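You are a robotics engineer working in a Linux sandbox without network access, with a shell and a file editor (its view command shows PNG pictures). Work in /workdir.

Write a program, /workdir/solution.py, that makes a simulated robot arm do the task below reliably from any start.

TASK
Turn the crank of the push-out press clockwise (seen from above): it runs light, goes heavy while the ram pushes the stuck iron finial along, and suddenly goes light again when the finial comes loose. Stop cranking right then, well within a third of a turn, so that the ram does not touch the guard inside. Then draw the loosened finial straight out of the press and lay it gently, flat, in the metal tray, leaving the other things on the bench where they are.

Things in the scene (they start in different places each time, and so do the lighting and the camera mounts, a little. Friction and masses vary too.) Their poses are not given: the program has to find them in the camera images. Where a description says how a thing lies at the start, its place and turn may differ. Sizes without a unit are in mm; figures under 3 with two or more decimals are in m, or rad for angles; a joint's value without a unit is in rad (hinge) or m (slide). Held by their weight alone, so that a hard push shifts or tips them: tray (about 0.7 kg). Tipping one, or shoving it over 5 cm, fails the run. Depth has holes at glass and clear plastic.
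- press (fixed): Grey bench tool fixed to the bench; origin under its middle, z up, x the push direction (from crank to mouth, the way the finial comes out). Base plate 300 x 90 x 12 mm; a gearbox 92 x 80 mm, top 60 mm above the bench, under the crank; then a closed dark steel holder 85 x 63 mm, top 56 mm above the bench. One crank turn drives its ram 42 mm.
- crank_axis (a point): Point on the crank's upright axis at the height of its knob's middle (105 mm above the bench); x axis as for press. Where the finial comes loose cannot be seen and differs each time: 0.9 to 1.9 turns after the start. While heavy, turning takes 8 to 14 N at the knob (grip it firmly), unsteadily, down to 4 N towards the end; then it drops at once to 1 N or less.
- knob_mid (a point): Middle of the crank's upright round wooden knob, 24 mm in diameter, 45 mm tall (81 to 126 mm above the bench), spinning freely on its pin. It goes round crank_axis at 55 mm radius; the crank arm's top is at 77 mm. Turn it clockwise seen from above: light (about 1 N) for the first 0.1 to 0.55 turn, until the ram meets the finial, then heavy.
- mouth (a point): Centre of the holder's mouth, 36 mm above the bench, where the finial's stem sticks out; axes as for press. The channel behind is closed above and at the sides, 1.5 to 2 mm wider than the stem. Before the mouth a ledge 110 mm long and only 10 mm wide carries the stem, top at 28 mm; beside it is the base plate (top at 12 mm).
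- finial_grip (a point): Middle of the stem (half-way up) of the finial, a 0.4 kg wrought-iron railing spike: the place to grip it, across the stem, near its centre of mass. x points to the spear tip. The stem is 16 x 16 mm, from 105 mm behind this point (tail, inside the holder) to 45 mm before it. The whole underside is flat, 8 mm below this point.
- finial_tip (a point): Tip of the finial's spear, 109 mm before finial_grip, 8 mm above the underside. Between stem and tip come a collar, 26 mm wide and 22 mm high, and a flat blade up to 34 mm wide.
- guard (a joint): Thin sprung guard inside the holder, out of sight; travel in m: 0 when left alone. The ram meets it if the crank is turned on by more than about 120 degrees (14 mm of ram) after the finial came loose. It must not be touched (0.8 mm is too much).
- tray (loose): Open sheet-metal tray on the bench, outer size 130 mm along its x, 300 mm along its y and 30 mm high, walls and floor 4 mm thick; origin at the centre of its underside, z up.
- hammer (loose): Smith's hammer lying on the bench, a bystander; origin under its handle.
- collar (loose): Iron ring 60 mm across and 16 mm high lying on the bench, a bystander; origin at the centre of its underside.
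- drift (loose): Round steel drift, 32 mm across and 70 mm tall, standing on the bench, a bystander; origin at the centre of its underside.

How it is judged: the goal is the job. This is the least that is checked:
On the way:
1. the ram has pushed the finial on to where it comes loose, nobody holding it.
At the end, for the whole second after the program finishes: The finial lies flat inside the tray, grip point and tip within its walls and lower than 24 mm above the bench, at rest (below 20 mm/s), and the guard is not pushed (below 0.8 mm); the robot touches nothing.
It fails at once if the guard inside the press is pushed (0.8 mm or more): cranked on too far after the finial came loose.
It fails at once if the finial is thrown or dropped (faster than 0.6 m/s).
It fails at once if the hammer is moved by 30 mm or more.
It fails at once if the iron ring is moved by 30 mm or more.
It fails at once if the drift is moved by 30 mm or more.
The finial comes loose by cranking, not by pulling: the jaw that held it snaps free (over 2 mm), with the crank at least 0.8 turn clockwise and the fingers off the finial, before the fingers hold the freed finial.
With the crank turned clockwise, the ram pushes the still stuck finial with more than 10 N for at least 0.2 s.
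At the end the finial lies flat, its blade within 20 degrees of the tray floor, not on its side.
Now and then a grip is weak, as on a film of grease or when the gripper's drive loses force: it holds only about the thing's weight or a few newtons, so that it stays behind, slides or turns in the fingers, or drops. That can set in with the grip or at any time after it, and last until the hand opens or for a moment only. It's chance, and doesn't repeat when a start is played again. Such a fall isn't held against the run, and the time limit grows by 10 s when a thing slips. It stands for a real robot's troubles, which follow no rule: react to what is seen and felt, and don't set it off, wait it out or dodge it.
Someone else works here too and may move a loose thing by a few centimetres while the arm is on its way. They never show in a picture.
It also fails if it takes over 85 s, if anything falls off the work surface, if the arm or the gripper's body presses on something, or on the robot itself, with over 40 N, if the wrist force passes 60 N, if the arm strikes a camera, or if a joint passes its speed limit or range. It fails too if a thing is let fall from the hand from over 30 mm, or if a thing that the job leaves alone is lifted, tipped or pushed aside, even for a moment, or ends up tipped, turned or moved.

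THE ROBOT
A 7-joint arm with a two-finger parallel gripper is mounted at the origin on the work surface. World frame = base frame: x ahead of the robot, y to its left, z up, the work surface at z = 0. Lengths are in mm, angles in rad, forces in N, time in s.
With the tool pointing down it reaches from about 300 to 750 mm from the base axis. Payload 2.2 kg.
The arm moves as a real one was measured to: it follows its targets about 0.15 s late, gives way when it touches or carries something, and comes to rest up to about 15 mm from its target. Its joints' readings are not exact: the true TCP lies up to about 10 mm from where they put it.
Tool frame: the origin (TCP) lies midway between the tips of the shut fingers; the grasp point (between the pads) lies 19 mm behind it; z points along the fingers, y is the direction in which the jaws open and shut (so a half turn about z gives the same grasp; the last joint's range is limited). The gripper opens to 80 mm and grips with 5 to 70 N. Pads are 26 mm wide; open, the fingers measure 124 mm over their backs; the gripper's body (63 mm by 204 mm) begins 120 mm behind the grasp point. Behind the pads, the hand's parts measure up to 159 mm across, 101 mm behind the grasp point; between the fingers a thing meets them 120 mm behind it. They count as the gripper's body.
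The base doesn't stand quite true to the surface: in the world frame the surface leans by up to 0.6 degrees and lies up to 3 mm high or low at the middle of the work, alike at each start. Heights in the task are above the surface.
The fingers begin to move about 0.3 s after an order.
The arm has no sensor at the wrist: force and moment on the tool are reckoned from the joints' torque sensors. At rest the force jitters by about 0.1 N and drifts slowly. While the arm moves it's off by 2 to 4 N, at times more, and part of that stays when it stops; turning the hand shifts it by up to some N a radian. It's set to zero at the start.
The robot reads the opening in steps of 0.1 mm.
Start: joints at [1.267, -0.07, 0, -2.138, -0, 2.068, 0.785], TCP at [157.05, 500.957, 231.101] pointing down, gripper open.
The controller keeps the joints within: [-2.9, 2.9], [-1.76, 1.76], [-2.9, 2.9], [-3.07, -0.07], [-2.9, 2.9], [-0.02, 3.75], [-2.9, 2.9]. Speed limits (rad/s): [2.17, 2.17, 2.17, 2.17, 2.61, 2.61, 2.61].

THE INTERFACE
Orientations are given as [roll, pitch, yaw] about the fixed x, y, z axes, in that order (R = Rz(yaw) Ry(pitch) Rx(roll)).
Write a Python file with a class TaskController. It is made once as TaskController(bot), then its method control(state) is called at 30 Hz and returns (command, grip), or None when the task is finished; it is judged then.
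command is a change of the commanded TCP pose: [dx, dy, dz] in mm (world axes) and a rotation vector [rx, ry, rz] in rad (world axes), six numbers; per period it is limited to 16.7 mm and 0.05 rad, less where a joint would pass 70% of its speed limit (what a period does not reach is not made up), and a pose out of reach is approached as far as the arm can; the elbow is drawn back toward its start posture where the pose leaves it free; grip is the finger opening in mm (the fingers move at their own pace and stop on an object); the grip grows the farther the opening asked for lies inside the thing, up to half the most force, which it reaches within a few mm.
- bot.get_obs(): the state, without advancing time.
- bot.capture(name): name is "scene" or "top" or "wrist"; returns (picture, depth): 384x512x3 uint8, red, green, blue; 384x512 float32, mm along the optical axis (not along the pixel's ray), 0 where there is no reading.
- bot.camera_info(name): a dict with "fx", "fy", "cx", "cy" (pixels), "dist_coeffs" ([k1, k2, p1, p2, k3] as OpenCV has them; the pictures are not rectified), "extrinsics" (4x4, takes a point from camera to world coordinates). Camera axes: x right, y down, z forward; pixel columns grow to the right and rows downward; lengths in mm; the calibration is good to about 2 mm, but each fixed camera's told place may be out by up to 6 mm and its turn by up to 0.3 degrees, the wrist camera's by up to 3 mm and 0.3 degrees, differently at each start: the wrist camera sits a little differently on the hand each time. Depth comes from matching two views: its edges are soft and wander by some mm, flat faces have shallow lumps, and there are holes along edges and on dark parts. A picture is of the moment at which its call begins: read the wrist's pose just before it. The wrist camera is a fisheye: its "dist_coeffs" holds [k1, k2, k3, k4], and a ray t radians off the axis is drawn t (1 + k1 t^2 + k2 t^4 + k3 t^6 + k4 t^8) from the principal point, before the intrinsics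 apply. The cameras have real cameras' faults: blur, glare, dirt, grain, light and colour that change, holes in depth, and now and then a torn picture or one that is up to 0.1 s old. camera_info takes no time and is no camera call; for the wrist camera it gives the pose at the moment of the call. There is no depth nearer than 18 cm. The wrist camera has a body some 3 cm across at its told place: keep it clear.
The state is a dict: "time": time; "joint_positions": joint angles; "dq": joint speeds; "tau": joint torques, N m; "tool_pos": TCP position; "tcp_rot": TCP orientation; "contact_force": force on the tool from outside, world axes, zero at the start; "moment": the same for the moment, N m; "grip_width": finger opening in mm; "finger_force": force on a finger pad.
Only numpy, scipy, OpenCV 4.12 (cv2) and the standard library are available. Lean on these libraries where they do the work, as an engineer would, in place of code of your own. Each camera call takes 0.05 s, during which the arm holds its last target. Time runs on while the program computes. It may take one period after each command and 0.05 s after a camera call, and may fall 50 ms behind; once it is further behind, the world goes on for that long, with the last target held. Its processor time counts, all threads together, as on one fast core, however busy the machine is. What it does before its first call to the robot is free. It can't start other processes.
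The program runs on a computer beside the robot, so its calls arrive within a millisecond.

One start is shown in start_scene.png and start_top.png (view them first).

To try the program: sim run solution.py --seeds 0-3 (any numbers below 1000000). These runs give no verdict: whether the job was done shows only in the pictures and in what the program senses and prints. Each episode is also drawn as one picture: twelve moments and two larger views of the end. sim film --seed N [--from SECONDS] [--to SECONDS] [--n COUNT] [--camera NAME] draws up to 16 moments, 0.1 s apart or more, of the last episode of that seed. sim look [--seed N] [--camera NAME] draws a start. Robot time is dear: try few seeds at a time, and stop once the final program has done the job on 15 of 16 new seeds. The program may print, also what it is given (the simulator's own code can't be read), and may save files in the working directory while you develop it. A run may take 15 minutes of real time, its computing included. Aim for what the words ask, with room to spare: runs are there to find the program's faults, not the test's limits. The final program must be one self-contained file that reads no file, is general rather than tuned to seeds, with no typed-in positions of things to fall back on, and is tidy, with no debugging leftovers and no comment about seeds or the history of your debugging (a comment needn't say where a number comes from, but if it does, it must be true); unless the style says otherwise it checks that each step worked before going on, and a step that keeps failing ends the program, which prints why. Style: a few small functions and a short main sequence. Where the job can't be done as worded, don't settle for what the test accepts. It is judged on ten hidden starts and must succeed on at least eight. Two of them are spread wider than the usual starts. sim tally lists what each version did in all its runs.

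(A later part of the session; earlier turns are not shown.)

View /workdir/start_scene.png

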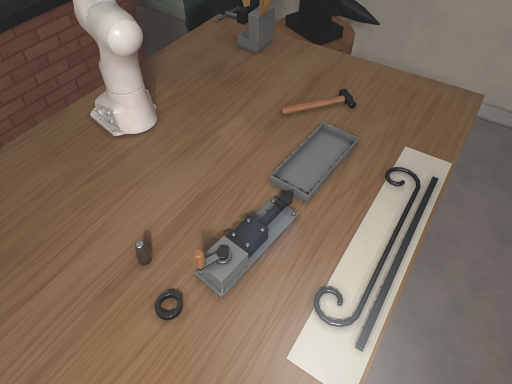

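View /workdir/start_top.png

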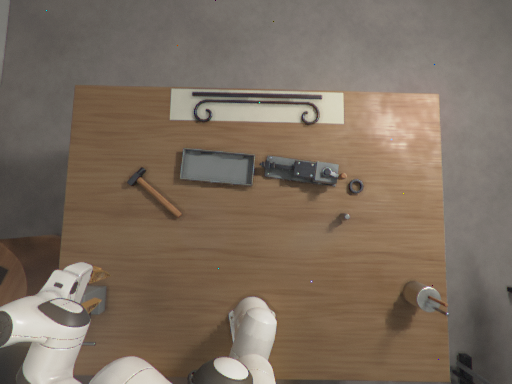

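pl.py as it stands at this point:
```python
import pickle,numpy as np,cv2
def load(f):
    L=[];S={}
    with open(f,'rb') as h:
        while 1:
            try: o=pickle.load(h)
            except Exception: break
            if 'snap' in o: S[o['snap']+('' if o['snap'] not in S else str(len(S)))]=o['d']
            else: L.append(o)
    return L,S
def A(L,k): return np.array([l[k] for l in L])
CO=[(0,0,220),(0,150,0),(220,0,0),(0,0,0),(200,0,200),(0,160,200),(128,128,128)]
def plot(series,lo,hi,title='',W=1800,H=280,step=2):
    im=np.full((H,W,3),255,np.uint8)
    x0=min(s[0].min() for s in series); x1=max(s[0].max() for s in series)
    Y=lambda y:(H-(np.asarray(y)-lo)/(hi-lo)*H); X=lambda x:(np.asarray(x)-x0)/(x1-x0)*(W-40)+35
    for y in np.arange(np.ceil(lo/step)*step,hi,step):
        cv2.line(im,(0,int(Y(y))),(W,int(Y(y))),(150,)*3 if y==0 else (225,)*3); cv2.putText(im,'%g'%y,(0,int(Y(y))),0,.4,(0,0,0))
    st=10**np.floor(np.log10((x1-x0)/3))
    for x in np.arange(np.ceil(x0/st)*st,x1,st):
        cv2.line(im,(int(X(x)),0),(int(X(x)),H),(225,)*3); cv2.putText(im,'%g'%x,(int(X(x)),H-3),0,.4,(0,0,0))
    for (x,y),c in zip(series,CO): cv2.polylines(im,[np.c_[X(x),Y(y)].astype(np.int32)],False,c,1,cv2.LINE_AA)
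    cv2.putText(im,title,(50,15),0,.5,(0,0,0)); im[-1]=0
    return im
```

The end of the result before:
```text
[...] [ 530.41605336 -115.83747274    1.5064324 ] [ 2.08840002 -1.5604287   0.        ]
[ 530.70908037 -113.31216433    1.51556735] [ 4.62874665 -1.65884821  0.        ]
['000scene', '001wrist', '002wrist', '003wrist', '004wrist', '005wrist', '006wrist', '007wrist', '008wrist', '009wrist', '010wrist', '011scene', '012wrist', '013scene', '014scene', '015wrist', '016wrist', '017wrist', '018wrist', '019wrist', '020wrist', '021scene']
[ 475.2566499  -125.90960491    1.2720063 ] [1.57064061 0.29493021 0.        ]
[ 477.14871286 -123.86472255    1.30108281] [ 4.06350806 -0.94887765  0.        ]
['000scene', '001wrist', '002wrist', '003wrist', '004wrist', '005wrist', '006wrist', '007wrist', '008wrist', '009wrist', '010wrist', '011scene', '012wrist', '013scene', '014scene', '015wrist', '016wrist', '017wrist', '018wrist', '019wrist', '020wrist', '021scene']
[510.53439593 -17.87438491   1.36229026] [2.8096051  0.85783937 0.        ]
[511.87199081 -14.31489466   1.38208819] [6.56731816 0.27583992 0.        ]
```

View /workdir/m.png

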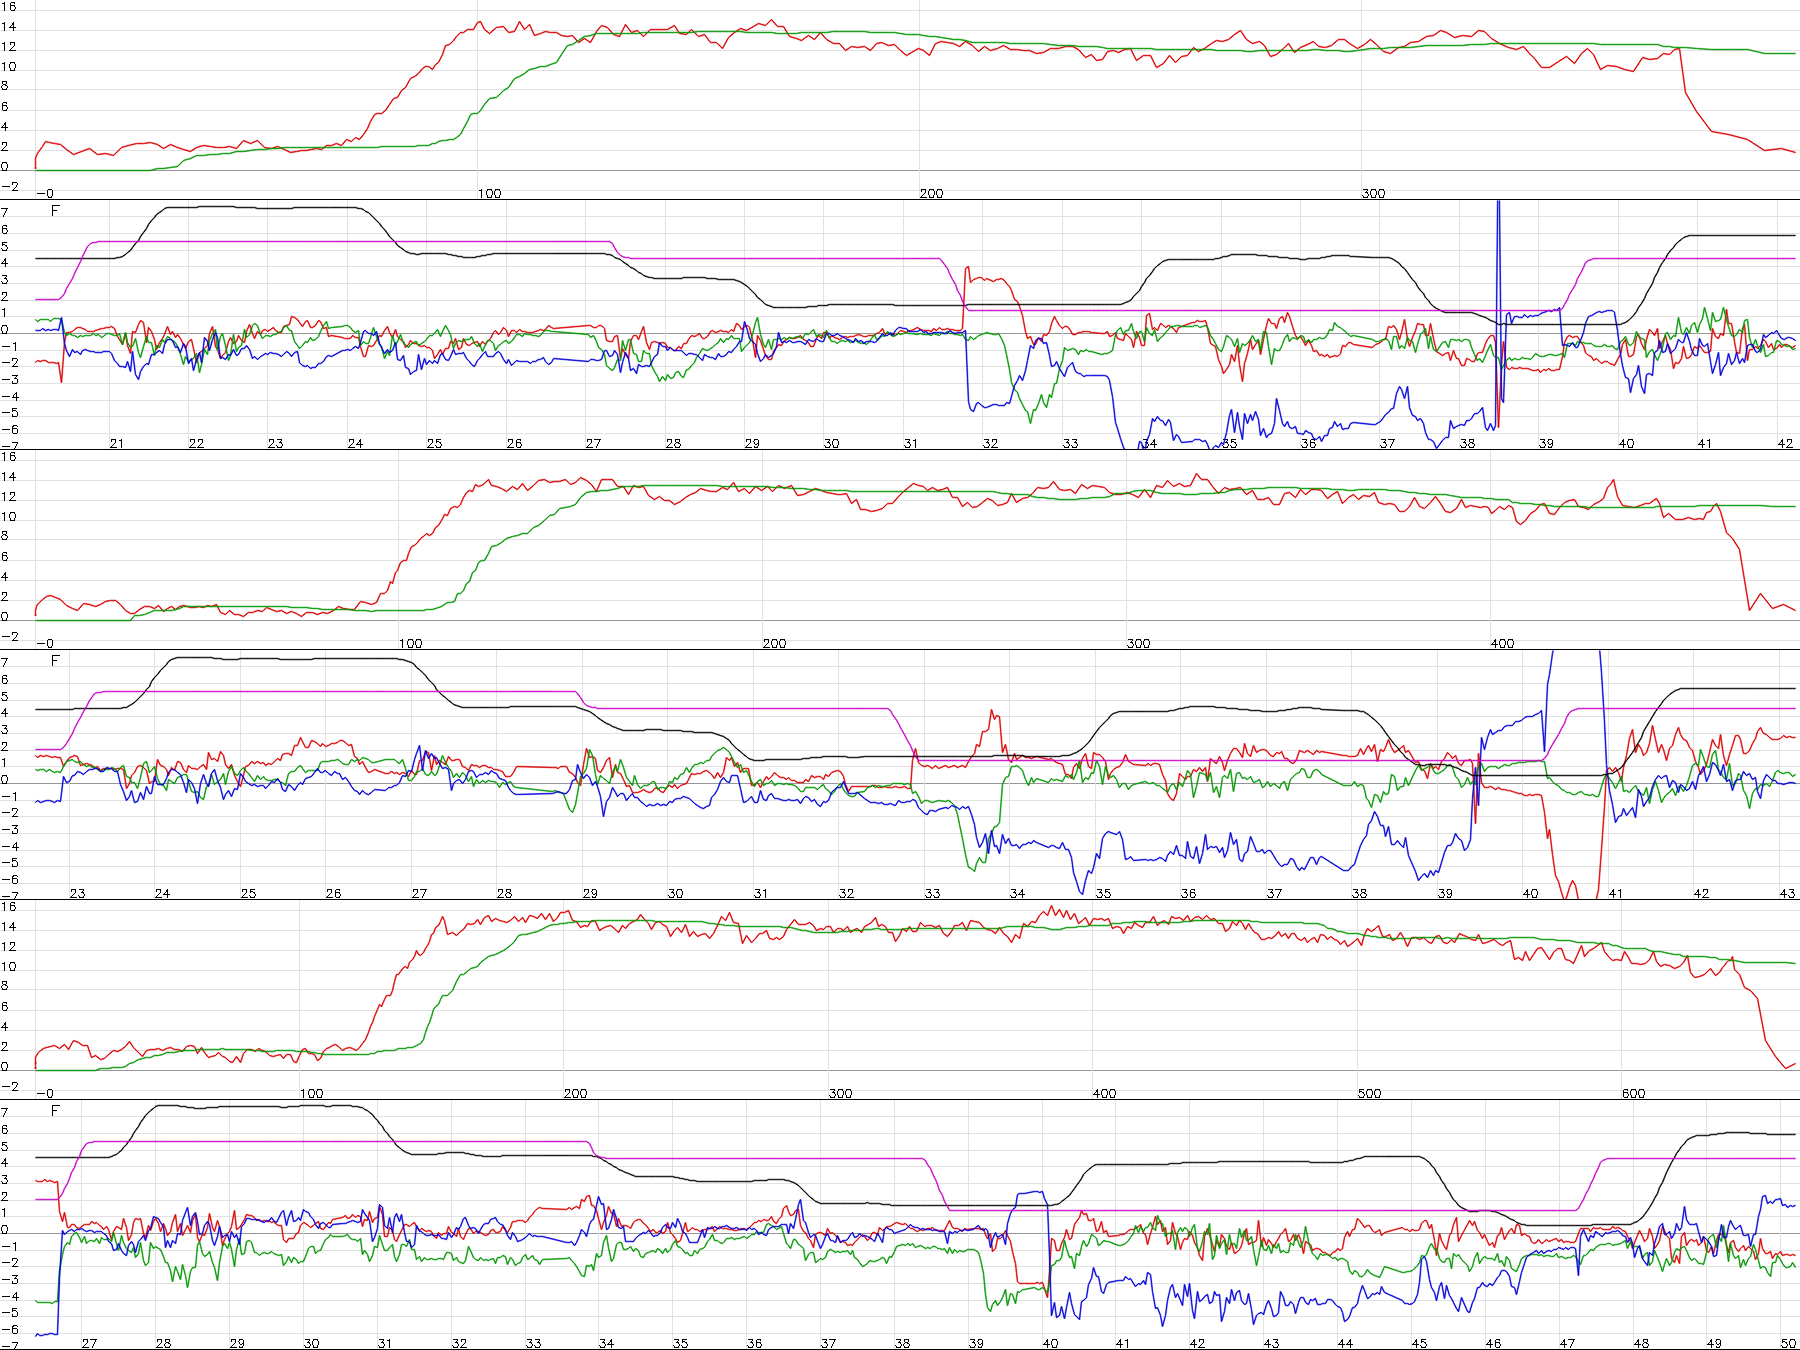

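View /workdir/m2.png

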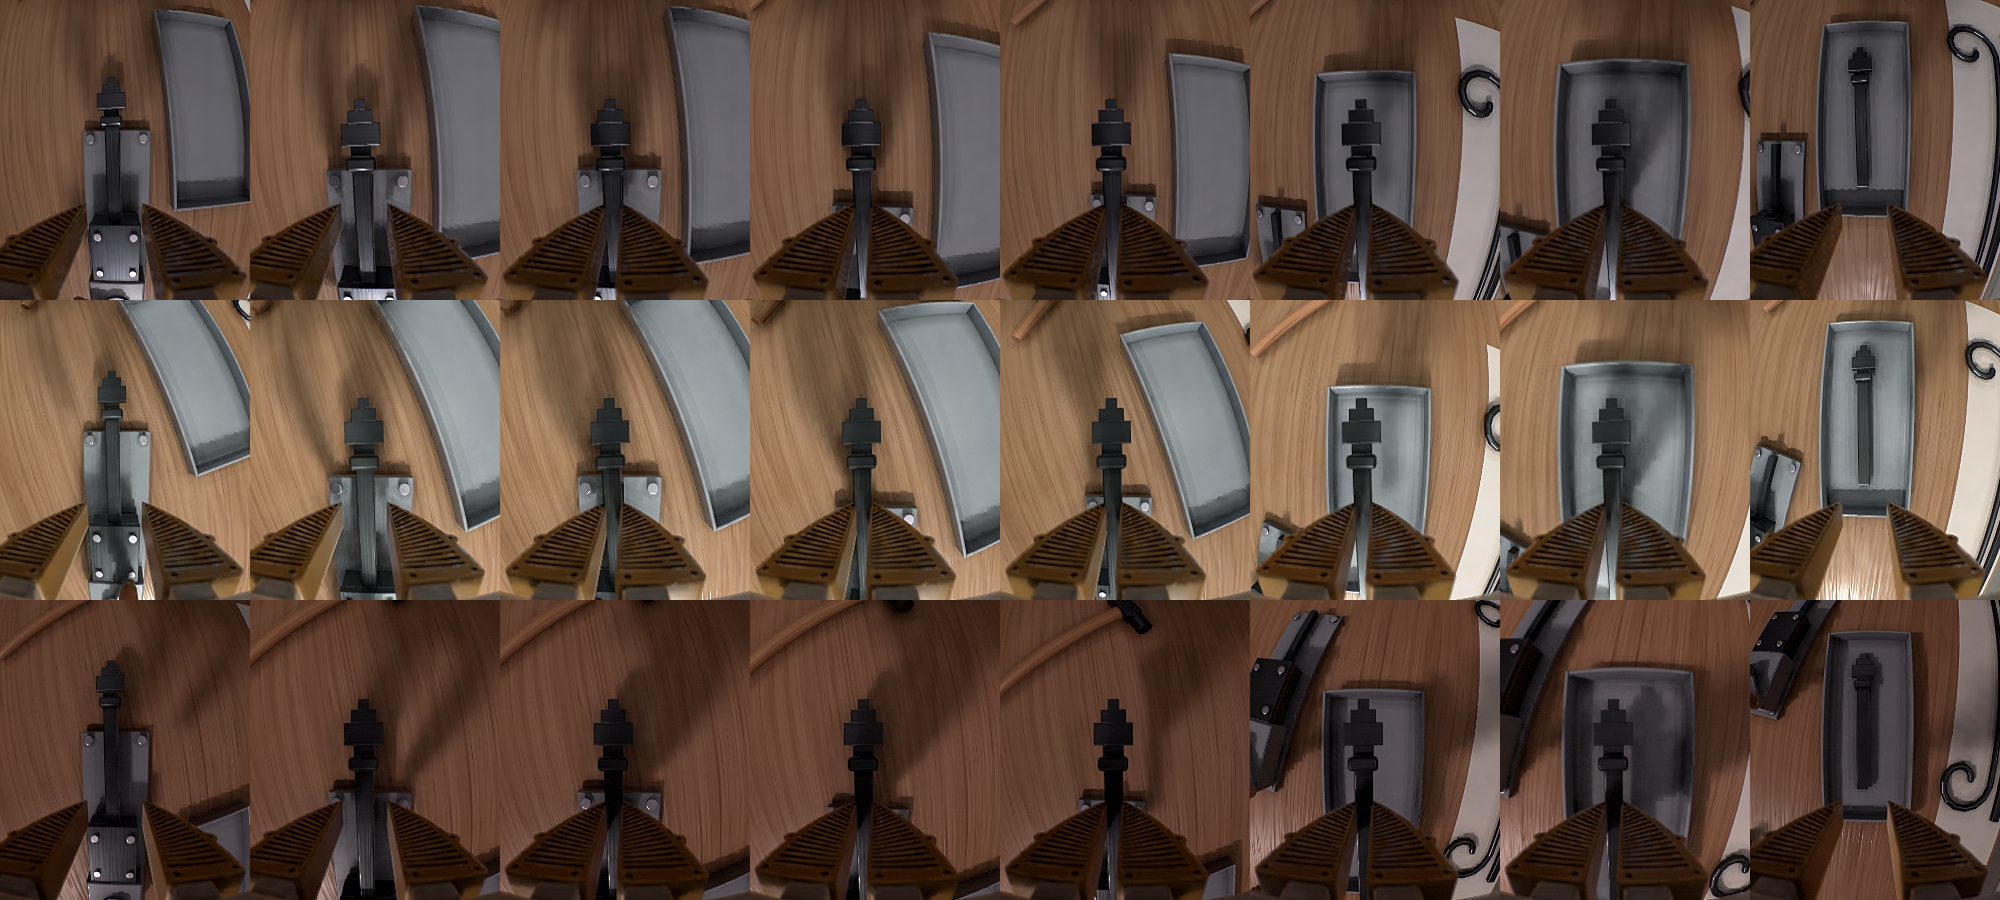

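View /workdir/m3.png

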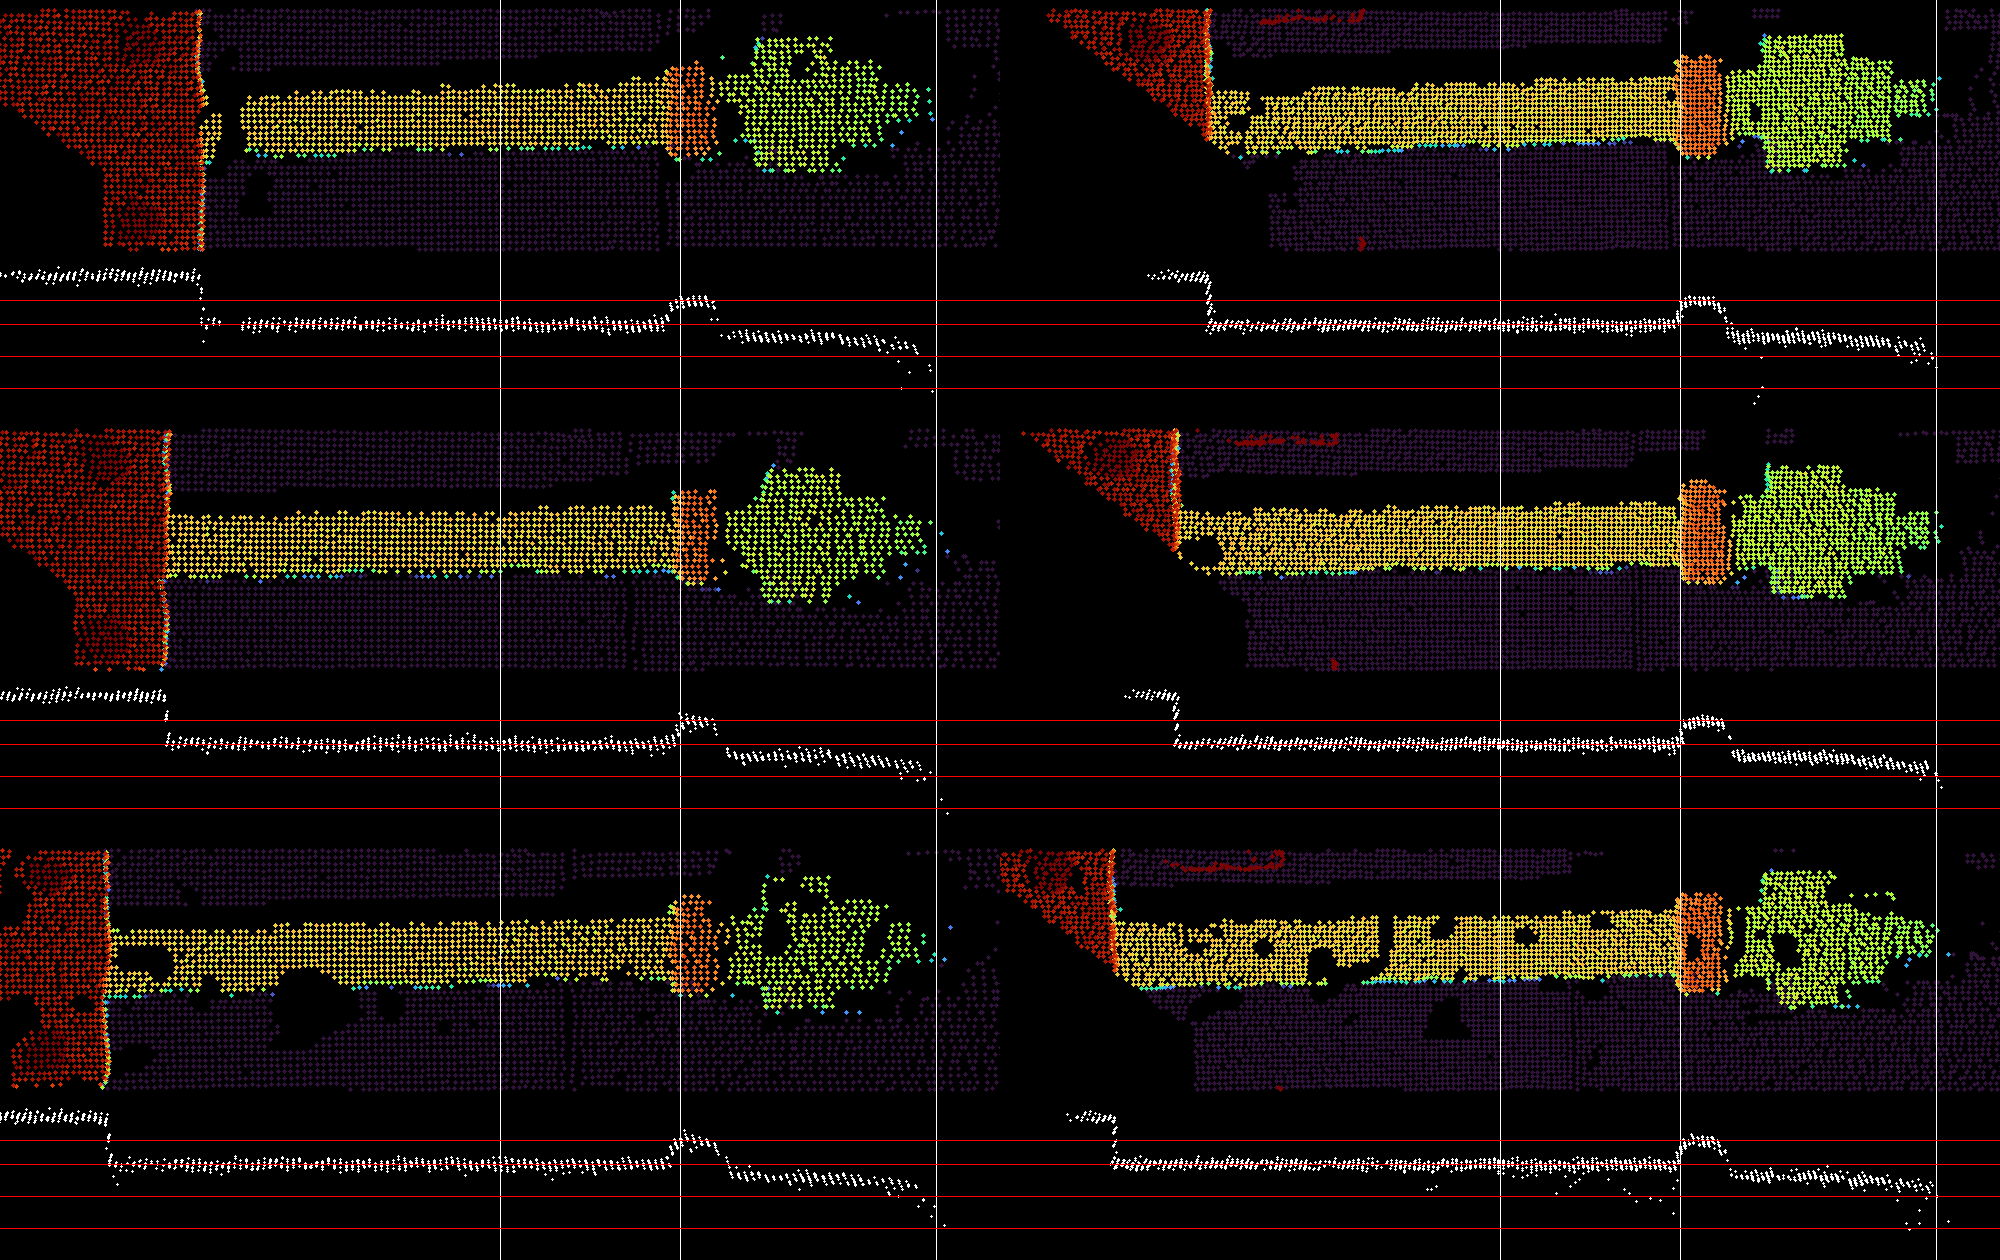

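```bash
cd /workdir; cat > solution.py <<'E'
"""Crank the push-out press until the finial comes loose, then lay the finial in the tray.

Things are found by fitting box models to depth pictures: roughly with the scene camera, finely
with the wrist camera, whose errors of place are largely the hand's own and so cancel.
Points of a view are (x, y, height above the bench); flat poses are (x, y, yaw).
"""
import cv2
import numpy as np
from scipy.optimize import least_squares
from scipy.spatial.transform import Rotation

DT = 1 / 30
UP = np.array([0.0, 0.0, 1.0])

# Shapes are sets of boxes (x from, x to, y from, y to, z from, z to), x along the thing's length.
PRESS = np.array([(-150, 150, -45, 45, 0, 12), (-137, -45, -40, 40, 0, 60),
                  (-45, 40, -31.5, 31.5, 0, 56), (40, 150, -5, 5, 0, 28)], float)
CRANK_SWEEP = np.array([(-157, -23, -67, 67, 60, 126)], float)
TRAY = np.array([(-150, 150, -65, 65, 0, 4), (-150, 150, -65, -61, 0, 30), (-150, 150, 61, 65, 0, 30),
                 (-150, -146, -65, 65, 0, 30), (146, 150, -65, 65, 0, 30)], float)
FINIAL = np.array([(-105, 45, -8, 8, -8, 8), (45, 56, -13, 13, -8, 14), (56, 66, -9, 9, -8, 5),
                   (66, 86, -17, 17, -8, 4.5), (86, 99, -11, 11, -8, 3.5), (99, 109, -5, 5, -8, 2)], float)
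AXIS_X, MOUTH_X, CRANK_RADIUS = -90.0, 40.0, 55.0
TAIL, TIP, TRAY_FLOOR = 105.0, 109.0, 4.0

BENCH_X, BENCH_Y, CELL = (200, 880), (-520, 520), 4.0   # area searched, and its grid
LOOK_HEIGHT = 155.0     # fingertips clear the knob
KNOB_GRIP_HEIGHT = 89.0
TIPS_BELOW_AXIS = 5.0   # fingertips stay above the finial's underside, so that it touches down first
CRANK_SPEED = 45.0      # mm/s at the knob
ATTEMPTS = 5


class Failure(Exception):
    """A step that cannot be completed."""


# ---------------------------------------------------------------- geometry

def heading(angle):
    return np.array([np.cos(angle), np.sin(angle), 0.0])


def bearing(vector):
    return np.arctan2(vector[1], vector[0])


def wrap(angle, period=2 * np.pi):
    return (angle + period / 2) % period - period / 2


def to_local(points, pose):
    return (np.asarray(points) - [pose[0], pose[1], 0]) @ Rotation.from_euler("z", pose[2]).as_matrix()


def to_world(points, pose):
    return Rotation.from_euler("z", pose[2]).apply(points) + [pose[0], pose[1], 0]


def pointing_down(yaw, pitch=0.0):
    return Rotation.from_euler("xyz", [np.pi, pitch, yaw])


def box_distance(points, boxes):
    """Signed distance from each point to the nearest of the boxes."""
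    centres, halves = (boxes[:, ::2] + boxes[:, 1::2]) / 2, (boxes[:, 1::2] - boxes[:, ::2]) / 2
    gap = np.abs(points[:, None] - centres) - halves
    return (np.linalg.norm(np.maximum(gap, 0), axis=2) + np.minimum(gap.max(axis=2), 0)).min(axis=1)


def thinned(points, count):
    return points[np.random.default_rng(0).permutation(len(points))[:count]]


# ---------------------------------------------------------------- seeing

def intrinsics(info):
    matrix = np.array([[info["fx"], 0, info["cx"]], [0, info["fy"], info["cy"]], [0, 0, 1]])
    return matrix, np.array(info["dist_coeffs"], float)


class View:
    """Two depth pictures of one camera, as points above the bench plane fitted to them."""
    rays = {}

    def __init__(self, bot, camera):
        points = np.vstack([self.shoot(bot, camera) for _ in range(2)])
        points = points[((points > [BENCH_X[0], BENCH_Y[0], -40]) & (points < [BENCH_X[1], BENCH_Y[1], 160])).all(axis=1)]
        if len(points) < 2000:
            raise Failure(f"the {camera} camera gives no depth of the bench")
        rows = np.c_[points[:, :2], np.ones(len(points))]
        sample, heights = rows[::7], points[::7, 2]
        self.plane = np.array([0, 0, np.median(heights)])
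        for band in (12, 6, 3, 2.5):
            flat = np.abs(sample @ self.plane - heights) < band
            self.plane = np.linalg.lstsq(sample[flat], heights[flat], rcond=None)[0]
        points[:, 2] -= rows @ self.plane
        self.points = points[points[:, 2] < 133]

    def shoot(self, bot, camera):
        info = bot.camera_info(camera)
        depth = bot.capture(camera)[1]
        if camera not in self.rays:
            pixels = np.dstack(np.meshgrid(np.arange(depth.shape[1]), np.arange(depth.shape[0])))
            undistort = cv2.fisheye.undistortPoints if camera == "wrist" else cv2.undistortPoints
            flat = undistort(pixels.reshape(-1, 1, 2).astype(float), *intrinsics(info))[:, 0]
            self.rays[camera] = np.c_[flat, np.ones(len(flat))]
        depth = depth.ravel()
        pose = np.array(info["extrinsics"])
        return (self.rays[camera] * depth[:, None])[depth > 0] @ pose[:3, :3].T + pose[:3, 3]

    def for_arm(self, point):
        """The arm's coordinates of a point given by its height above the bench."""
        return np.array([point[0], point[1], point[2] + self.plane @ [point[0], point[1], 1]])


def rasterise(points, values):
    """Top-down picture of the greatest value in each cell, and the cell of each point."""
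    cells = tuple(((points[:, :2] - [BENCH_X[0], BENCH_Y[0]]) / CELL).astype(int).T)
    image = np.zeros((int(np.ptp(BENCH_X) / CELL), int(np.ptp(BENCH_Y) / CELL)), np.float32)
    np.maximum.at(image, cells, np.float32(values))
    return image, cells


def search(points, boxes):
    """Rough flat pose at which the shape's heights match the points best."""
    half = int(boxes[:, 1].max() / CELL) + 8
    image = np.pad(rasterise(points, np.clip(points[:, 2], 0, boxes[:, 5].max()))[0], half)
    x, y = np.mgrid[-half:half + 1, -half:half + 1] * CELL
    shape = np.float32(np.max([top * ((x > x0 - CELL / 2) & (x < x1 + CELL / 2) & (y > y0 - CELL / 2) & (y < y1 + CELL / 2))
                               for x0, x1, y0, y1, _, top in boxes], axis=0))
    shape = cv2.GaussianBlur(shape, (0, 0), 1.4)
    near = cv2.dilate(np.uint8(shape > 1), np.ones((5, 5))) > 0
    shape[near] -= shape[near].mean() / 2
    matches = []
    for degrees in range(0, 360, 6):
        turned = cv2.warpAffine(shape, cv2.getRotationMatrix2D((half, half), degrees, 1), shape.shape)
        _, peak, _, (col, row) = cv2.minMaxLoc(cv2.matchTemplate(image, turned, cv2.TM_CCORR))
        matches.append((peak, BENCH_X[0] + (row + 0.5) * CELL, BENCH_Y[0] + (col + 0.5) * CELL, np.radians(degrees)))
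    return np.array(max(matches)[1:])


def refine(points, boxes, pose):
    """Flat pose near the given one at which shape and bench fit the points best; None if they don't fit."""
    solid = np.vstack([boxes, (-999, 999, -999, 999, 0, 0)])
    solid[:, 4] = -50
    for margin in (18, 7):
        local = to_local(points, pose)
        near = thinned(points[(np.abs(local) < boxes[:, 1::2].max(axis=0) + [margin, margin, 4]).all(axis=1)], 2500)
        raised = near[near[:, 2] > 12]
        if len(raised) < 40:
            return None
        pose = least_squares(lambda p: box_distance(to_local(near, p), solid), pose,
                             x_scale=[1, 1, 0.01], loss="cauchy", f_scale=margin / 3, max_nfev=8).x
    return pose if np.median(np.abs(box_distance(to_local(raised, pose), boxes))) < 5 else None


def find_fixed(bot, name, boxes, select=lambda points: points):
    """Flat pose of the press or the tray as the fixed cameras see it."""
    for camera in ("scene", "scene", "top"):
        points = select(View(bot, camera).points)
        pose = refine(points, boxes, search(points, boxes))
        if pose is not None:
            return pose
    raise Failure(f"cannot find the {name}")


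def find_tray(bot, press):
    def low_and_off_press(points):
        local = to_local(points, press)
        return points[(points[:, 2] < 36) & (np.abs(local[:, :2]) > [162, 57]).any(axis=1)]
    return find_fixed(bot, "tray", TRAY, low_and_off_press)


def find_knob(view, axis):
    """Middle of the knob's top, or None."""
    points = view.points[view.points[:, 2] > 118]
    top = points[np.abs(np.linalg.norm((points - axis)[:, :2], axis=1) - CRANK_RADIUS) < 18]
    if len(top) < 60:
        return None
    return np.median(top[np.linalg.norm(top - np.median(top, axis=0), axis=1) < 18], axis=0)


def fit_finial(points):
    """Best fit of the finial, any way up, to a blob: (share of points on it, grip point, rotation)."""
    middle = points.mean(axis=0)
    length = np.linalg.svd(points - middle, full_matrices=False)[2][0]
    fits = []
    for axis in (length, -length):
        start = middle + axis * (np.percentile((points - middle) @ axis, 99.5) + 3 - TIP) - 7 * UP
        for roll in np.arange(4) * np.pi / 2:
            fit = least_squares(
                lambda p: box_distance(Rotation.from_euler("xyz", p[3:]).inv().apply(points - p[:3]), FINIAL),
                np.r_[start, roll, -np.arcsin(axis[2]), bearing(axis)],
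                x_scale=[1, 1, 1, 0.1, 0.01, 0.01], loss="cauchy", f_scale=1.5, max_nfev=10)
            fits.append((fit.cost, np.mean(np.abs(fit.fun) < 2.5), fit.x))
    _, share, pose = min(fits, key=lambda fit: fit[0])
    return share, pose[:3], Rotation.from_euler("xyz", pose[3:])


def find_finial(view, press, tray, expected):
    """Grip point and rotation of the finial, sought among what is not bench, press or tray; or None."""
    points = view.points[view.points[:, 2] > 8]
    points = points[np.linalg.norm((points - expected)[:, :2], axis=1) < 260]
    points = points[box_distance(to_local(points, press), np.vstack([PRESS, CRANK_SWEEP])) > 5]
    points = points[box_distance(to_local(points, tray), TRAY) > 5]
    image, cells = rasterise(points, 1)
    crowded = cv2.boxFilter(image, -1, (3, 3), normalize=False) * image >= 5
    labels = cv2.connectedComponents(cv2.dilate(np.uint8(crowded), np.ones((5, 5))))[1][cells] * crowded[cells]
    blobs = [points[labels == label] for label in np.unique(labels[labels > 0])]
    blobs = [blob for blob in blobs if len(blob) > 300 and 110 < np.linalg.norm(np.ptp(blob, axis=0)) < 290]
    for blob in sorted(blobs, key=lambda blob: np.linalg.norm(blob.mean(axis=0) - expected))[:3]:
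        share, place, turn = fit_finial(thinned(blob, 400))
        if share > 0.7:
            return place, turn
    return None


def finial_in_hand(bot, arm):
    """How far ahead of the fingers the held finial's grip point is, from its dark blade's steps in the wrist picture."""
    steps = np.array([(109, 0, 1), (99, 8, 1), (99, -8, 1), (86, 14, 1), (86, -14, 1), (66, 14, -1), (66, -14, -1)], float)
    shifts = np.mgrid[-60:21, -5:6].reshape(2, -1).T
    readings = []
    for _ in range(3):
        info = bot.camera_info("wrist")
        grey = cv2.cvtColor(bot.capture("wrist")[0], cv2.COLOR_RGB2GRAY)
        brightness = np.log(cv2.GaussianBlur(np.float32(grey), (0, 0), 0.8) + 5)
        camera = np.array(info["extrinsics"])
        sides = []
        for side in (-1.5, 1.5):
            spots = (shifts[:, None] + steps[:, :2] + side * steps[:, 2:] * [1, 0]).reshape(-1, 2)
            spots = arm.position + arm.turn.apply(np.c_[spots, np.full(len(spots), -TIPS_BELOW_AXIS - 3)])
            pixels = cv2.fisheye.projectPoints(((spots - camera[:3, 3]) @ camera[:3, :3])[None],
                                               np.zeros(3), np.zeros(3), *intrinsics(info))[0]
            sides.append(cv2.remap(brightness, np.float32(pixels), None, cv2.INTER_LINEAR).reshape(len(shifts), -1))
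        readings.append(shifts[np.tanh((sides[1] - sides[0]) / 0.3).sum(axis=1).argmax(), 0])
    return np.median(readings)


# ---------------------------------------------------------------- moving

class Arm:
    """Keeps track of the commanded pose. Its motions are generators of (command, grip)."""

    def __init__(self, bot):
        self.state = bot.get_obs()
        self.goal = self.target = self.position
        self.goal_turn = self.target_turn = self.turn
        self.trim, self.trim_turn = np.zeros(3), np.zeros(3)
        self.grip = 80.0
        self.forces = [self.force]

    position = property(lambda self: np.array(self.state["tool_pos"], float))
    turn = property(lambda self: Rotation.from_euler("xyz", self.state["tcp_rot"]))
    force = property(lambda self: np.array(self.state["contact_force"], float))
    width = property(lambda self: self.state["grip_width"])

    def sense(self, state):
        self.state = state
        self.forces = self.forces[-29:] + [self.force]

    def mean_force(self, periods=3):
        return np.mean(self.forces[-periods:], axis=0)

    def holds(self, thickness):
        """Whether the fingers press firmly on something this thick; the pads give by a few mm."""
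        return thickness - 6.5 < self.width < thickness + 1 and self.state["finger_force"] > 15

    def step(self, goal=None, turn=None):
        """One period's command toward the goal, trimmed by the learnt resting error."""
        self.goal = self.goal if goal is None else np.array(goal, float)
        self.goal_turn = self.goal_turn if turn is None else turn
        target, turn = self.goal + self.trim, Rotation.from_rotvec(self.trim_turn) * self.goal_turn
        command = np.r_[target - self.target, (turn * self.target_turn.inv()).as_rotvec()]
        self.target, self.target_turn = target, turn
        return command, self.grip

    def wait(self, seconds):
        for _ in range(round(seconds / DT)):
            yield self.step()

    def set_grip(self, opening):
        self.grip = opening
        yield from self.wait(0.8)

    def move(self, goal, turn=None, speed=220, stop=lambda: False):
        """Straight line with soft ends at the given mean speed. Returns False if stop() cut it short."""
        start, start_turn = self.goal, self.goal_turn
        swing = np.zeros(3) if turn is None else (turn * start_turn.inv()).as_rotvec()
        length = np.linalg.norm(goal - start)
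        count = int(max(length / speed, np.sqrt(length / 110), np.linalg.norm(swing) / 0.6, 0.2) / DT)
        for share in (1 - np.cos(np.linspace(0, np.pi, count + 1)[1:])) / 2:
            if stop():
                return False
            yield self.step(start + share * (goal - start), Rotation.from_rotvec(share * swing) * start_turn)
        return True

    def settle(self, tolerance, seconds=1.2, stop=lambda: False):
        """Trim the command until the arm rests at its goal. Returns False if stop() cut it short."""
        yield from self.wait(0.25)
        for _ in range(round(seconds / DT)):
            if stop():
                return False
            miss, miss_turn = self.goal - self.position, (self.goal_turn * self.turn.inv()).as_rotvec()
            if np.linalg.norm(miss) < tolerance and np.linalg.norm(miss_turn) < 0.008 * tolerance:
                break
            self.trim = np.clip(self.trim + 0.12 * miss, -20, 20)
            self.trim_turn = np.clip(self.trim_turn + 0.12 * miss_turn, -0.05, 0.05)
            yield self.step()
        yield from self.wait(0.15)
        return True

    def reach_down(self, goal, turn, drop):
        """Come down on the goal from drop mm above it. Returns False if the fingers bump into something."""
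        yield from self.move(np.r_[goal[:2], max(self.goal[2], goal[2] + drop)], turn)
        yield from self.move(goal + drop * UP)
        yield from self.settle(2.5, 0.7)
        free = self.mean_force(10)

        def bumped():
            return np.linalg.norm(self.mean_force() - free) > 9
        return (yield from self.move(goal, speed=60, stop=bumped)) and (yield from self.settle(1.5, stop=bumped))

    def let_go(self, height):
        """Stop pushing, open the fingers a little and rise straight up to the height."""
        if np.linalg.norm(self.goal - self.position) > 8:
            yield from self.move(self.goal + np.clip(self.position - self.goal, -50, 50))
        yield from self.set_grip(min(self.width + 20, 80) if self.width > 8 else self.grip)
        yield from self.move(np.r_[self.goal[:2], max(height, self.goal[2])])


# ---------------------------------------------------------------- the job

class Job:
    """The steps of the task and what is known so far."""

    def __init__(self, bot, arm):
        self.bot, self.arm = bot, arm
        self.press_seen = self.press = find_fixed(bot, "press", PRESS)
        self.tray = find_tray(bot, self.press_seen)
        self.view = None
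        self.knob_angle = None      # unwrapped, falling as the crank turns
        self.start_angle = self.furthest_angle = None
        self.heavy_load = 0.0
        self.jaw_offset = 0.0       # sideways error of the wrist camera against the fingers

    def look(self, place, yaw, behind):
        """Wrist view from behind the place, where the hand does not hide it."""
        self.arm.grip = 60
        yield from self.arm.move(np.r_[place[:2], LOOK_HEIGHT + 5] - behind * heading(yaw), pointing_down(yaw), 260)
        yield from self.arm.settle(4, 0.5)
        self.view = View(self.bot, "wrist")

    def update_tray(self):
        """Find the tray afresh, taking out the fixed camera's error as it shows at the press."""
        self.tray = find_tray(self.bot, self.press_seen) + np.r_[(self.press - self.press_seen)[:2], 0]

    def grip_knob(self):
        """Returns the crank's centre at the hand's height and the force reading of the free hand, or None."""
        yield from self.look(to_world([AXIS_X, 0, 0], self.press), self.press[2], 90)
        press = refine(self.view.points, PRESS, self.press)
        if press is None:
            return None
        self.press = press
        axis = to_world([AXIS_X, 0, 0], press)
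        knob = find_knob(self.view, axis)
        if knob is None:
            return None
        angle = bearing(knob - axis)
        if self.knob_angle is None:
            self.knob_angle = self.start_angle = self.furthest_angle = angle
        self.knob_angle += wrap(angle - self.knob_angle)
        goal = self.view.for_arm([knob[0], knob[1], KNOB_GRIP_HEIGHT])
        if (yield from self.arm.reach_down(goal, pointing_down(press[2]), 50)):
            bias = self.arm.mean_force(30)
            yield from self.arm.set_grip(0)
            yield from self.arm.wait(0.2)
            if self.arm.holds(24):
                return goal - CRANK_RADIUS * heading(angle), bias
        yield from self.arm.let_go(LOOK_HEIGHT)
        return None

    def turn_crank(self, centre, bias):
        """Turn clockwise until the load falls away. Returns False if the grip fails or the crank stalls first."""
        arm, seen_centre = self.arm, centre
        aim = first_angle = self.knob_angle
        # The finial cannot come loose before 0.9 turn; after a pause the ram must first meet it again.
        watch_from = min(self.start_angle - 0.8 * 2 * np.pi, self.furthest_angle - 0.25)
        loads, stalled = [self.heavy_load] * 45, 0
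        while arm.holds(24) and stalled < 1.5:
            spoke = arm.position - centre
            angle = self.knob_angle = self.knob_angle + wrap(bearing(spoke) - self.knob_angle)
            self.furthest_angle = min(self.furthest_angle, angle)
            centre = centre + 0.04 * (np.hypot(*spoke[:2]) - CRANK_RADIUS) * heading(angle)
            loads.append((arm.force - bias) @ heading(angle + np.pi / 2))
            level = self.heavy_load = np.median(loads[-45:-7])
            light = level - np.mean(loads[-7:]) > max(2.2, 0.35 * level) or np.mean(loads[-20:]) < 2.5
            if (light and angle < watch_from) or self.start_angle - angle > 2.05 * 2 * np.pi:
                yield arm.step(centre + CRANK_RADIUS * heading(angle - 0.05))
                yield from arm.wait(0.3)
                if first_angle - angle > 4:
                    self.jaw_offset = np.clip((centre - seen_centre) @ heading(self.press[2] + np.pi / 2), -6, 6)
                return arm.holds(24)
            aim = max(aim - CRANK_SPEED / CRANK_RADIUS * DT, angle - 0.8)
            stalled = stalled + DT if angle - aim > 0.79 else 0
            # The arm's delay is led along the circle, its give along the tangent, so that it pushes squarely.
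            ahead = max(aim, angle - 0.15)
            yield arm.step(centre + CRANK_RADIUS * (heading(ahead) + (ahead - aim) * heading(ahead - np.pi / 2)))
        yield arm.step(arm.position)
        return False

    def loosen(self):
        for _ in range(ATTEMPTS):
            grip = yield from self.grip_knob()
            if grip is None:
                print("missed the knob")
                continue
            loose = yield from self.turn_crank(*grip)
            yield from self.arm.let_go(LOOK_HEIGHT)
            print(f"crank {'went light' if loose else 'was lost or stalled'} after "
                  f"{(self.start_angle - self.knob_angle) / (2 * np.pi):.2f} turns")
            if loose:
                return
        raise Failure("cannot hold and turn the knob")

    def locate_finial(self, expected, yaw):
        for shift in ((0, 0, 0), (-70, 0, 0), (0, 90, 0), (0, -90, 0)):
            yield from self.look(to_world(shift, [*expected[:2], yaw]), yaw, 115)
            self.update_tray()
            tray = refine(self.view.points, TRAY, self.tray)
            press = refine(self.view.points, PRESS, self.press)
            self.tray = self.tray if tray is None else tray
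            found = find_finial(self.view, self.press if press is None else press, self.tray, expected)
            if found is not None:
                return found
        raise Failure("cannot find the finial")

    def in_tray(self, place, turn):
        ends = to_local(place + turn.apply([(-TAIL, 0, 0), (TIP, 0, 0)]), self.tray)
        return (np.abs(ends) < [150, 65, 27]).all()

    def tail_inside(self, place):
        """How far the finial must be drawn for its tail to clear the mouth, if it lies in the press."""
        x, y, height = to_local(place, self.press)
        return max(MOUTH_X + TAIL + 16 - x, 0) if abs(y) < 15 and height > 31 and x > MOUTH_X else 0

    def grip_finial(self, place, turn):
        _, pitch, yaw = turn.as_euler("xyz")
        if abs(wrap(yaw - self.press[2])) > 2:
            pitch, yaw = -pitch, yaw + np.pi
        hand = pointing_down(yaw, pitch if abs(pitch) > 0.05 else 0)
        goal = self.view.for_arm(place + hand.apply([0, -self.jaw_offset, TIPS_BELOW_AXIS]))
        self.arm.grip = 36
        if not (yield from self.arm.reach_down(goal, hand, 35)):
            return False
        yield from self.arm.set_grip(0)
        return self.arm.holds(16)

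    def draw(self, distance):
        """Pull the held finial out along its length. Returns "out", "stuck" or "slipped"."""
        arm = self.arm
        start, bias, held_at = arm.position, arm.mean_force(), finial_in_hand(self.bot, arm)
        along = heading(bearing(arm.turn.apply([1, 0, 0])))
        along = self.view.for_arm(along) - self.view.for_arm(np.zeros(3))
        left = distance
        for _ in range(4):
            if not (yield from arm.move(arm.goal + (left + 2) * along, speed=40,
                                        stop=lambda: (bias - arm.mean_force()) @ along > 13 or not arm.holds(16))):
                return "stuck" if arm.holds(16) else "slipped"
            yield from arm.wait(0.3)
            slide = held_at - finial_in_hand(self.bot, arm)
            left = distance + slide - (arm.position - start) @ along
            if slide > 14:
                return "slipped"
            if left < 5:
                return "out"
        return "stuck"

    def laying_pose(self):
        """Flat pose for the hand in the tray: its middle, a little nearer if that is far to reach."""
        reach = np.linalg.norm(self.tray[:2])
        place = self.tray[:2] * (1 - np.clip(reach - 720, 0, 15) / reach)
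        return np.r_[place, self.press[2] + wrap(self.tray[2] - self.press[2], np.pi)]

    def route(self):
        """Flat poses that lead round the press to the tray, and the least safe height of the hand on them."""
        start = np.r_[self.arm.goal[:2], self.arm.goal_turn.as_euler("xyz")[2]]
        start[2] = self.press[2] + wrap(start[2] - self.press[2])
        poses = [start, self.laying_pose()]
        here, there = (to_local([*pose[:2], 0], self.press) for pose in poses)
        if there[0] < here[0] - 20 and abs(there[1] - here[1]) > 40:
            poses.insert(1, np.r_[to_world([here[0] + 10, there[1], 0], self.press)[:2], start[2]])
        spine = np.linspace([-TAIL, 0, 0], [TIP, 0, 0], 12)
        swept = to_local(np.vstack([to_world(spine, pose) for a, b in zip(poses, poses[1:])
                                    for pose in np.linspace(a, b, 20)]), self.press)
        tops = [box[5] for box in np.vstack([PRESS, CRANK_SWEEP])
                if ((swept[:, :2] > box[[0, 2]] - [5, 25]) & (swept[:, :2] < box[[1, 3]] + [5, 25])).all(axis=1).any()]
        return poses, max(tops + [32]) + 28

    def carry(self):
        """Take the held finial over the tray. Returns False if it falls on the way."""
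        arm = self.arm

        def fallen():
            return arm.width < 8
        poses, height = self.route()
        height = max(height, arm.goal[2] + 25)
        for pose in poses:
            if not (yield from arm.move(self.view.for_arm([*pose[:2], height]), pointing_down(pose[2]), 150, fallen)):
                return False
        self.update_tray()
        pose = self.laying_pose()
        return (yield from arm.move(self.view.for_arm([*pose[:2], height]), pointing_down(pose[2]), 100, fallen))

    def lay_down(self):
        """Lower the finial until the tray takes its weight; if it hangs askew the floor levels it."""
        arm = self.arm
        yield from arm.settle(4, 0.5)
        floor = View(self.bot, "wrist").for_arm([*arm.goal[:2], TRAY_FLOOR + 8 - TIPS_BELOW_AXIS])[2]
        hanging = arm.mean_force(15)[2]
        while arm.goal[2] > floor - 25 and arm.width > 8:
            gap, support = arm.position[2] - floor, arm.mean_force()[2] - hanging
            if support > (3.5 if gap < 5 else 12):
                break
            yield arm.step(arm.goal - UP * DT * np.clip(2.5 * (gap - 8), 18, 60))

    def tip_over(self, place, turn):
        """Push the upper edge of the blade of a finial on its side, so that it lies down on its underside."""
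        push = heading(bearing(turn.apply([0, 0, -1])))
        edge = self.view.for_arm([*(place + turn.apply([76, 0, 0]))[:2], TRAY_FLOOR + 27])
        self.arm.grip = 0
        yaw = self.press[2] + wrap(bearing(turn.apply([1, 0, 0])) - self.press[2], np.pi)
        if (yield from self.arm.reach_down(edge - 20 * push, pointing_down(yaw), 25)):
            yield from self.arm.move(edge + 16 * push, speed=25)
            yield from self.arm.wait(0.3)

    def run(self):
        yield from self.loosen()
        expected, yaw = to_world([MOUTH_X + 85, 0, 36], self.press), self.press[2]
        for _ in range(ATTEMPTS + 1):
            place, turn = yield from self.locate_finial(expected, yaw)
            if self.in_tray(place, turn):
                if abs(turn.apply(UP)[2]) > np.cos(np.radians(18)):
                    print("the finial lies flat in the tray")
                    return
                outcome = "on its side"
                yield from self.tip_over(place, turn)
            elif (yield from self.grip_finial(place, turn)):
                distance = self.tail_inside(place)
                outcome = (yield from self.draw(distance)) if distance else "out"
                if outcome == "out":
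                    outcome = "laid down" if (yield from self.carry()) else "dropped"
                    if outcome == "laid down":
                        yield from self.lay_down()
            else:
                outcome = "not gripped"
            print("finial:", outcome)
            expected, yaw = self.arm.position, self.arm.goal_turn.as_euler("xyz")[2]
            yield from self.arm.let_go(LOOK_HEIGHT)
            if outcome == "stuck":
                yield from self.loosen()
        raise Failure("the finial does not get into the tray")


class TaskController:
    def __init__(self, bot):
        self.arm = Arm(bot)
        self.commands = self.work(bot)

    def work(self, bot):
        try:
            yield from Job(bot, self.arm).run()
        except Failure as reason:
            print("giving up:", reason)

    def control(self, state):
        self.arm.sense(state)
        return next(self.commands, None)
E
cat > t3.py <<'E'
from pl import *
from solution import *
import time,types
class Bot:
    def __init__(s,*d): s.d=d; s.i=0
    def camera_info(s,c): return s.d[s.i%len(s.d)][2]
    def capture(s,c): s.i+=1; return s.d[(s.i-1)%len(s.d)][:2]
    def get_obs(s): return s.d[0][3]
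np.set_printoptions(precision=3,suppress=True)
for f in ['e4','e6','e5']:
    L,S=load(f'data/{f}.pkl'); D=list(S.values())
    l=[x for x in L if 'load' in x]; print(f,'ff',A(l,'finger_force').min(),A(l,'finger_force').max(),A(l,'grip_width').min(),A(l,'grip_width').max())
    l=[x for x in L if 8<x['grip_width']<14.5]; print('ff',np.percentile(A(l,'finger_force'),[0,1,50,100]))
    t=time.process_time(); ps=find_fixed(Bot(D[0]),'p',PRESS); print(ps,time.process_time()-t)
    v=View(Bot(D[1],D[2]),'wrist'); p=refine(v.points,PRESS,ps); print(p,find_knob(v,to_world([-90,0,0],p)))
    for i in (0,11,14,21):
        t=time.process_time(); tr=find_tray(Bot(D[i]),ps)+np.r_[(p-ps)[:2],0]; print(' tray',i,tr,round(time.process_time()-t,2))
    for i,e in ((3,to_world([125,0,36],p)),(18,np.r_[tr[:2],10])):
        v=View(Bot(D[i],D[i+1]),'wrist'); t2=refine(v.points,TRAY,tr); p2=refine(v.points,PRESS,p); print(' refined',t2,p2)
        t=time.process_time(); r=find_finial(v,p if p2 is None else p2,tr if t2 is None else t2,e); print(' finial',r and (to_local(r[0],p if i==3 else t2),r[1].as_euler('xyz')),time.process_time()-t)
    print(' in hand',[finial_in_hand(Bot(D[i]),Arm(Bot(D[i]))) for i in (8,9,10,12,15,17)])
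E
python3 t3.py
```

```text
e4 ff 34.99868590940423 35.027219204021094 20.412 20.538
ff [34.681 34.681 34.683 34.964]
[ 523.177 -109.391    1.507] 1.9258878160000001
[ 529.118 -117.673    1.501] [ 474.024 -232.853  125.741]
 tray 0 [681.191  54.489   1.594] 2.02
 tray 11 [668.516  74.955   4.744] 1.73
 tray 14 [668.308  75.409   4.74 ] 1.51
 tray 21 [668.452  76.469   4.732] 1.53
 refined [670.099  77.279   4.725] [ 530.183 -115.437    1.499]
 finial (array([113.797,   3.392,  35.775]), array([-0.   , -0.004,  1.522])) 0.3142850700000004
 refined [672.77   79.605   4.729] [ 529.657 -114.331    1.503]
 finial (array([ 5.21 , -3.483, 10.558]), array([ 3.138, -0.014, -1.523])) 0.38064600999999954
 in hand [np.float64(3.0), np.float64(3.0), np.float64(3.0), np.float64(3.0), np.float64(3.0), np.float64(4.0)]
e6 ff 34.98902000094404 35.019182767386 20.412 20.538
ff [34.795 34.907 34.912 36.322]
[ 464.05  -117.593    1.286] 1.5376534060000004
[ 474.742 -127.688    1.285] [ 393.691 -217.715  125.553]
 tray 0 [653.311  88.14    1.661] 1.66
 tray 11 [653.323  88.605   4.798] 1.63
 tray 14 [653.507  87.987   4.805] 1.64
 tray 21 [652.883  88.859   1.663] 1.45
 refined [653.594  89.557   1.65 ] [ 475.905 -126.22     1.279]
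 finial (array([123.937,   2.72 ,  35.885]), array([-0.006, -0.001,  1.304])) 0.22765691500000074
 refined [657.19   92.272   1.65 ] [ 477.825 -123.771    1.299]
 finial (array([ 0.534,  5.03 , 11.409]), array([-0.005, -0.004,  1.684])) 0.295880455999999
 in hand [np.float64(4.0), np.float64(4.0), np.float64(4.0), np.float64(4.0), np.float64(4.0), np.float64(4.0)]
e5 ff 34.99863972148887 35.07522577600362 20.412 20.538
ff [34.976 34.978 34.978 35.119]
[497.76  -16.07    1.383] 1.2404850739999986
[510.225 -20.36    1.369] [ 475.686 -161.145  124.863]
 tray 0 [ 675.833 -158.58     1.721] 1.77
 tray 11 [ 675.904 -158.574    1.707] 1.49
 tray 14 [ 675.543 -158.528    1.723] 1.38
 tray 21 [ 676.549 -158.295    1.714] 1.22
 refined [ 673.264 -159.279    1.7  ] [510.155 -18.391   1.362]
 finial (array([139.203,   3.577,  35.893]), array([ 0.015, -0.005,  1.391])) 0.2103107350000002
 refined [ 672.643 -161.885    1.7  ] [509.701 -18.729   1.363]
 finial (array([-2.123,  6.863, 10.901]), array([-1.635, -0.01 , -1.422])) 0.2749439130000013
 in hand [np.float64(3.0), np.float64(3.0), np.float64(2.0), np.float64(2.0), np.float64(2.0), np.float64(3.0)]
```

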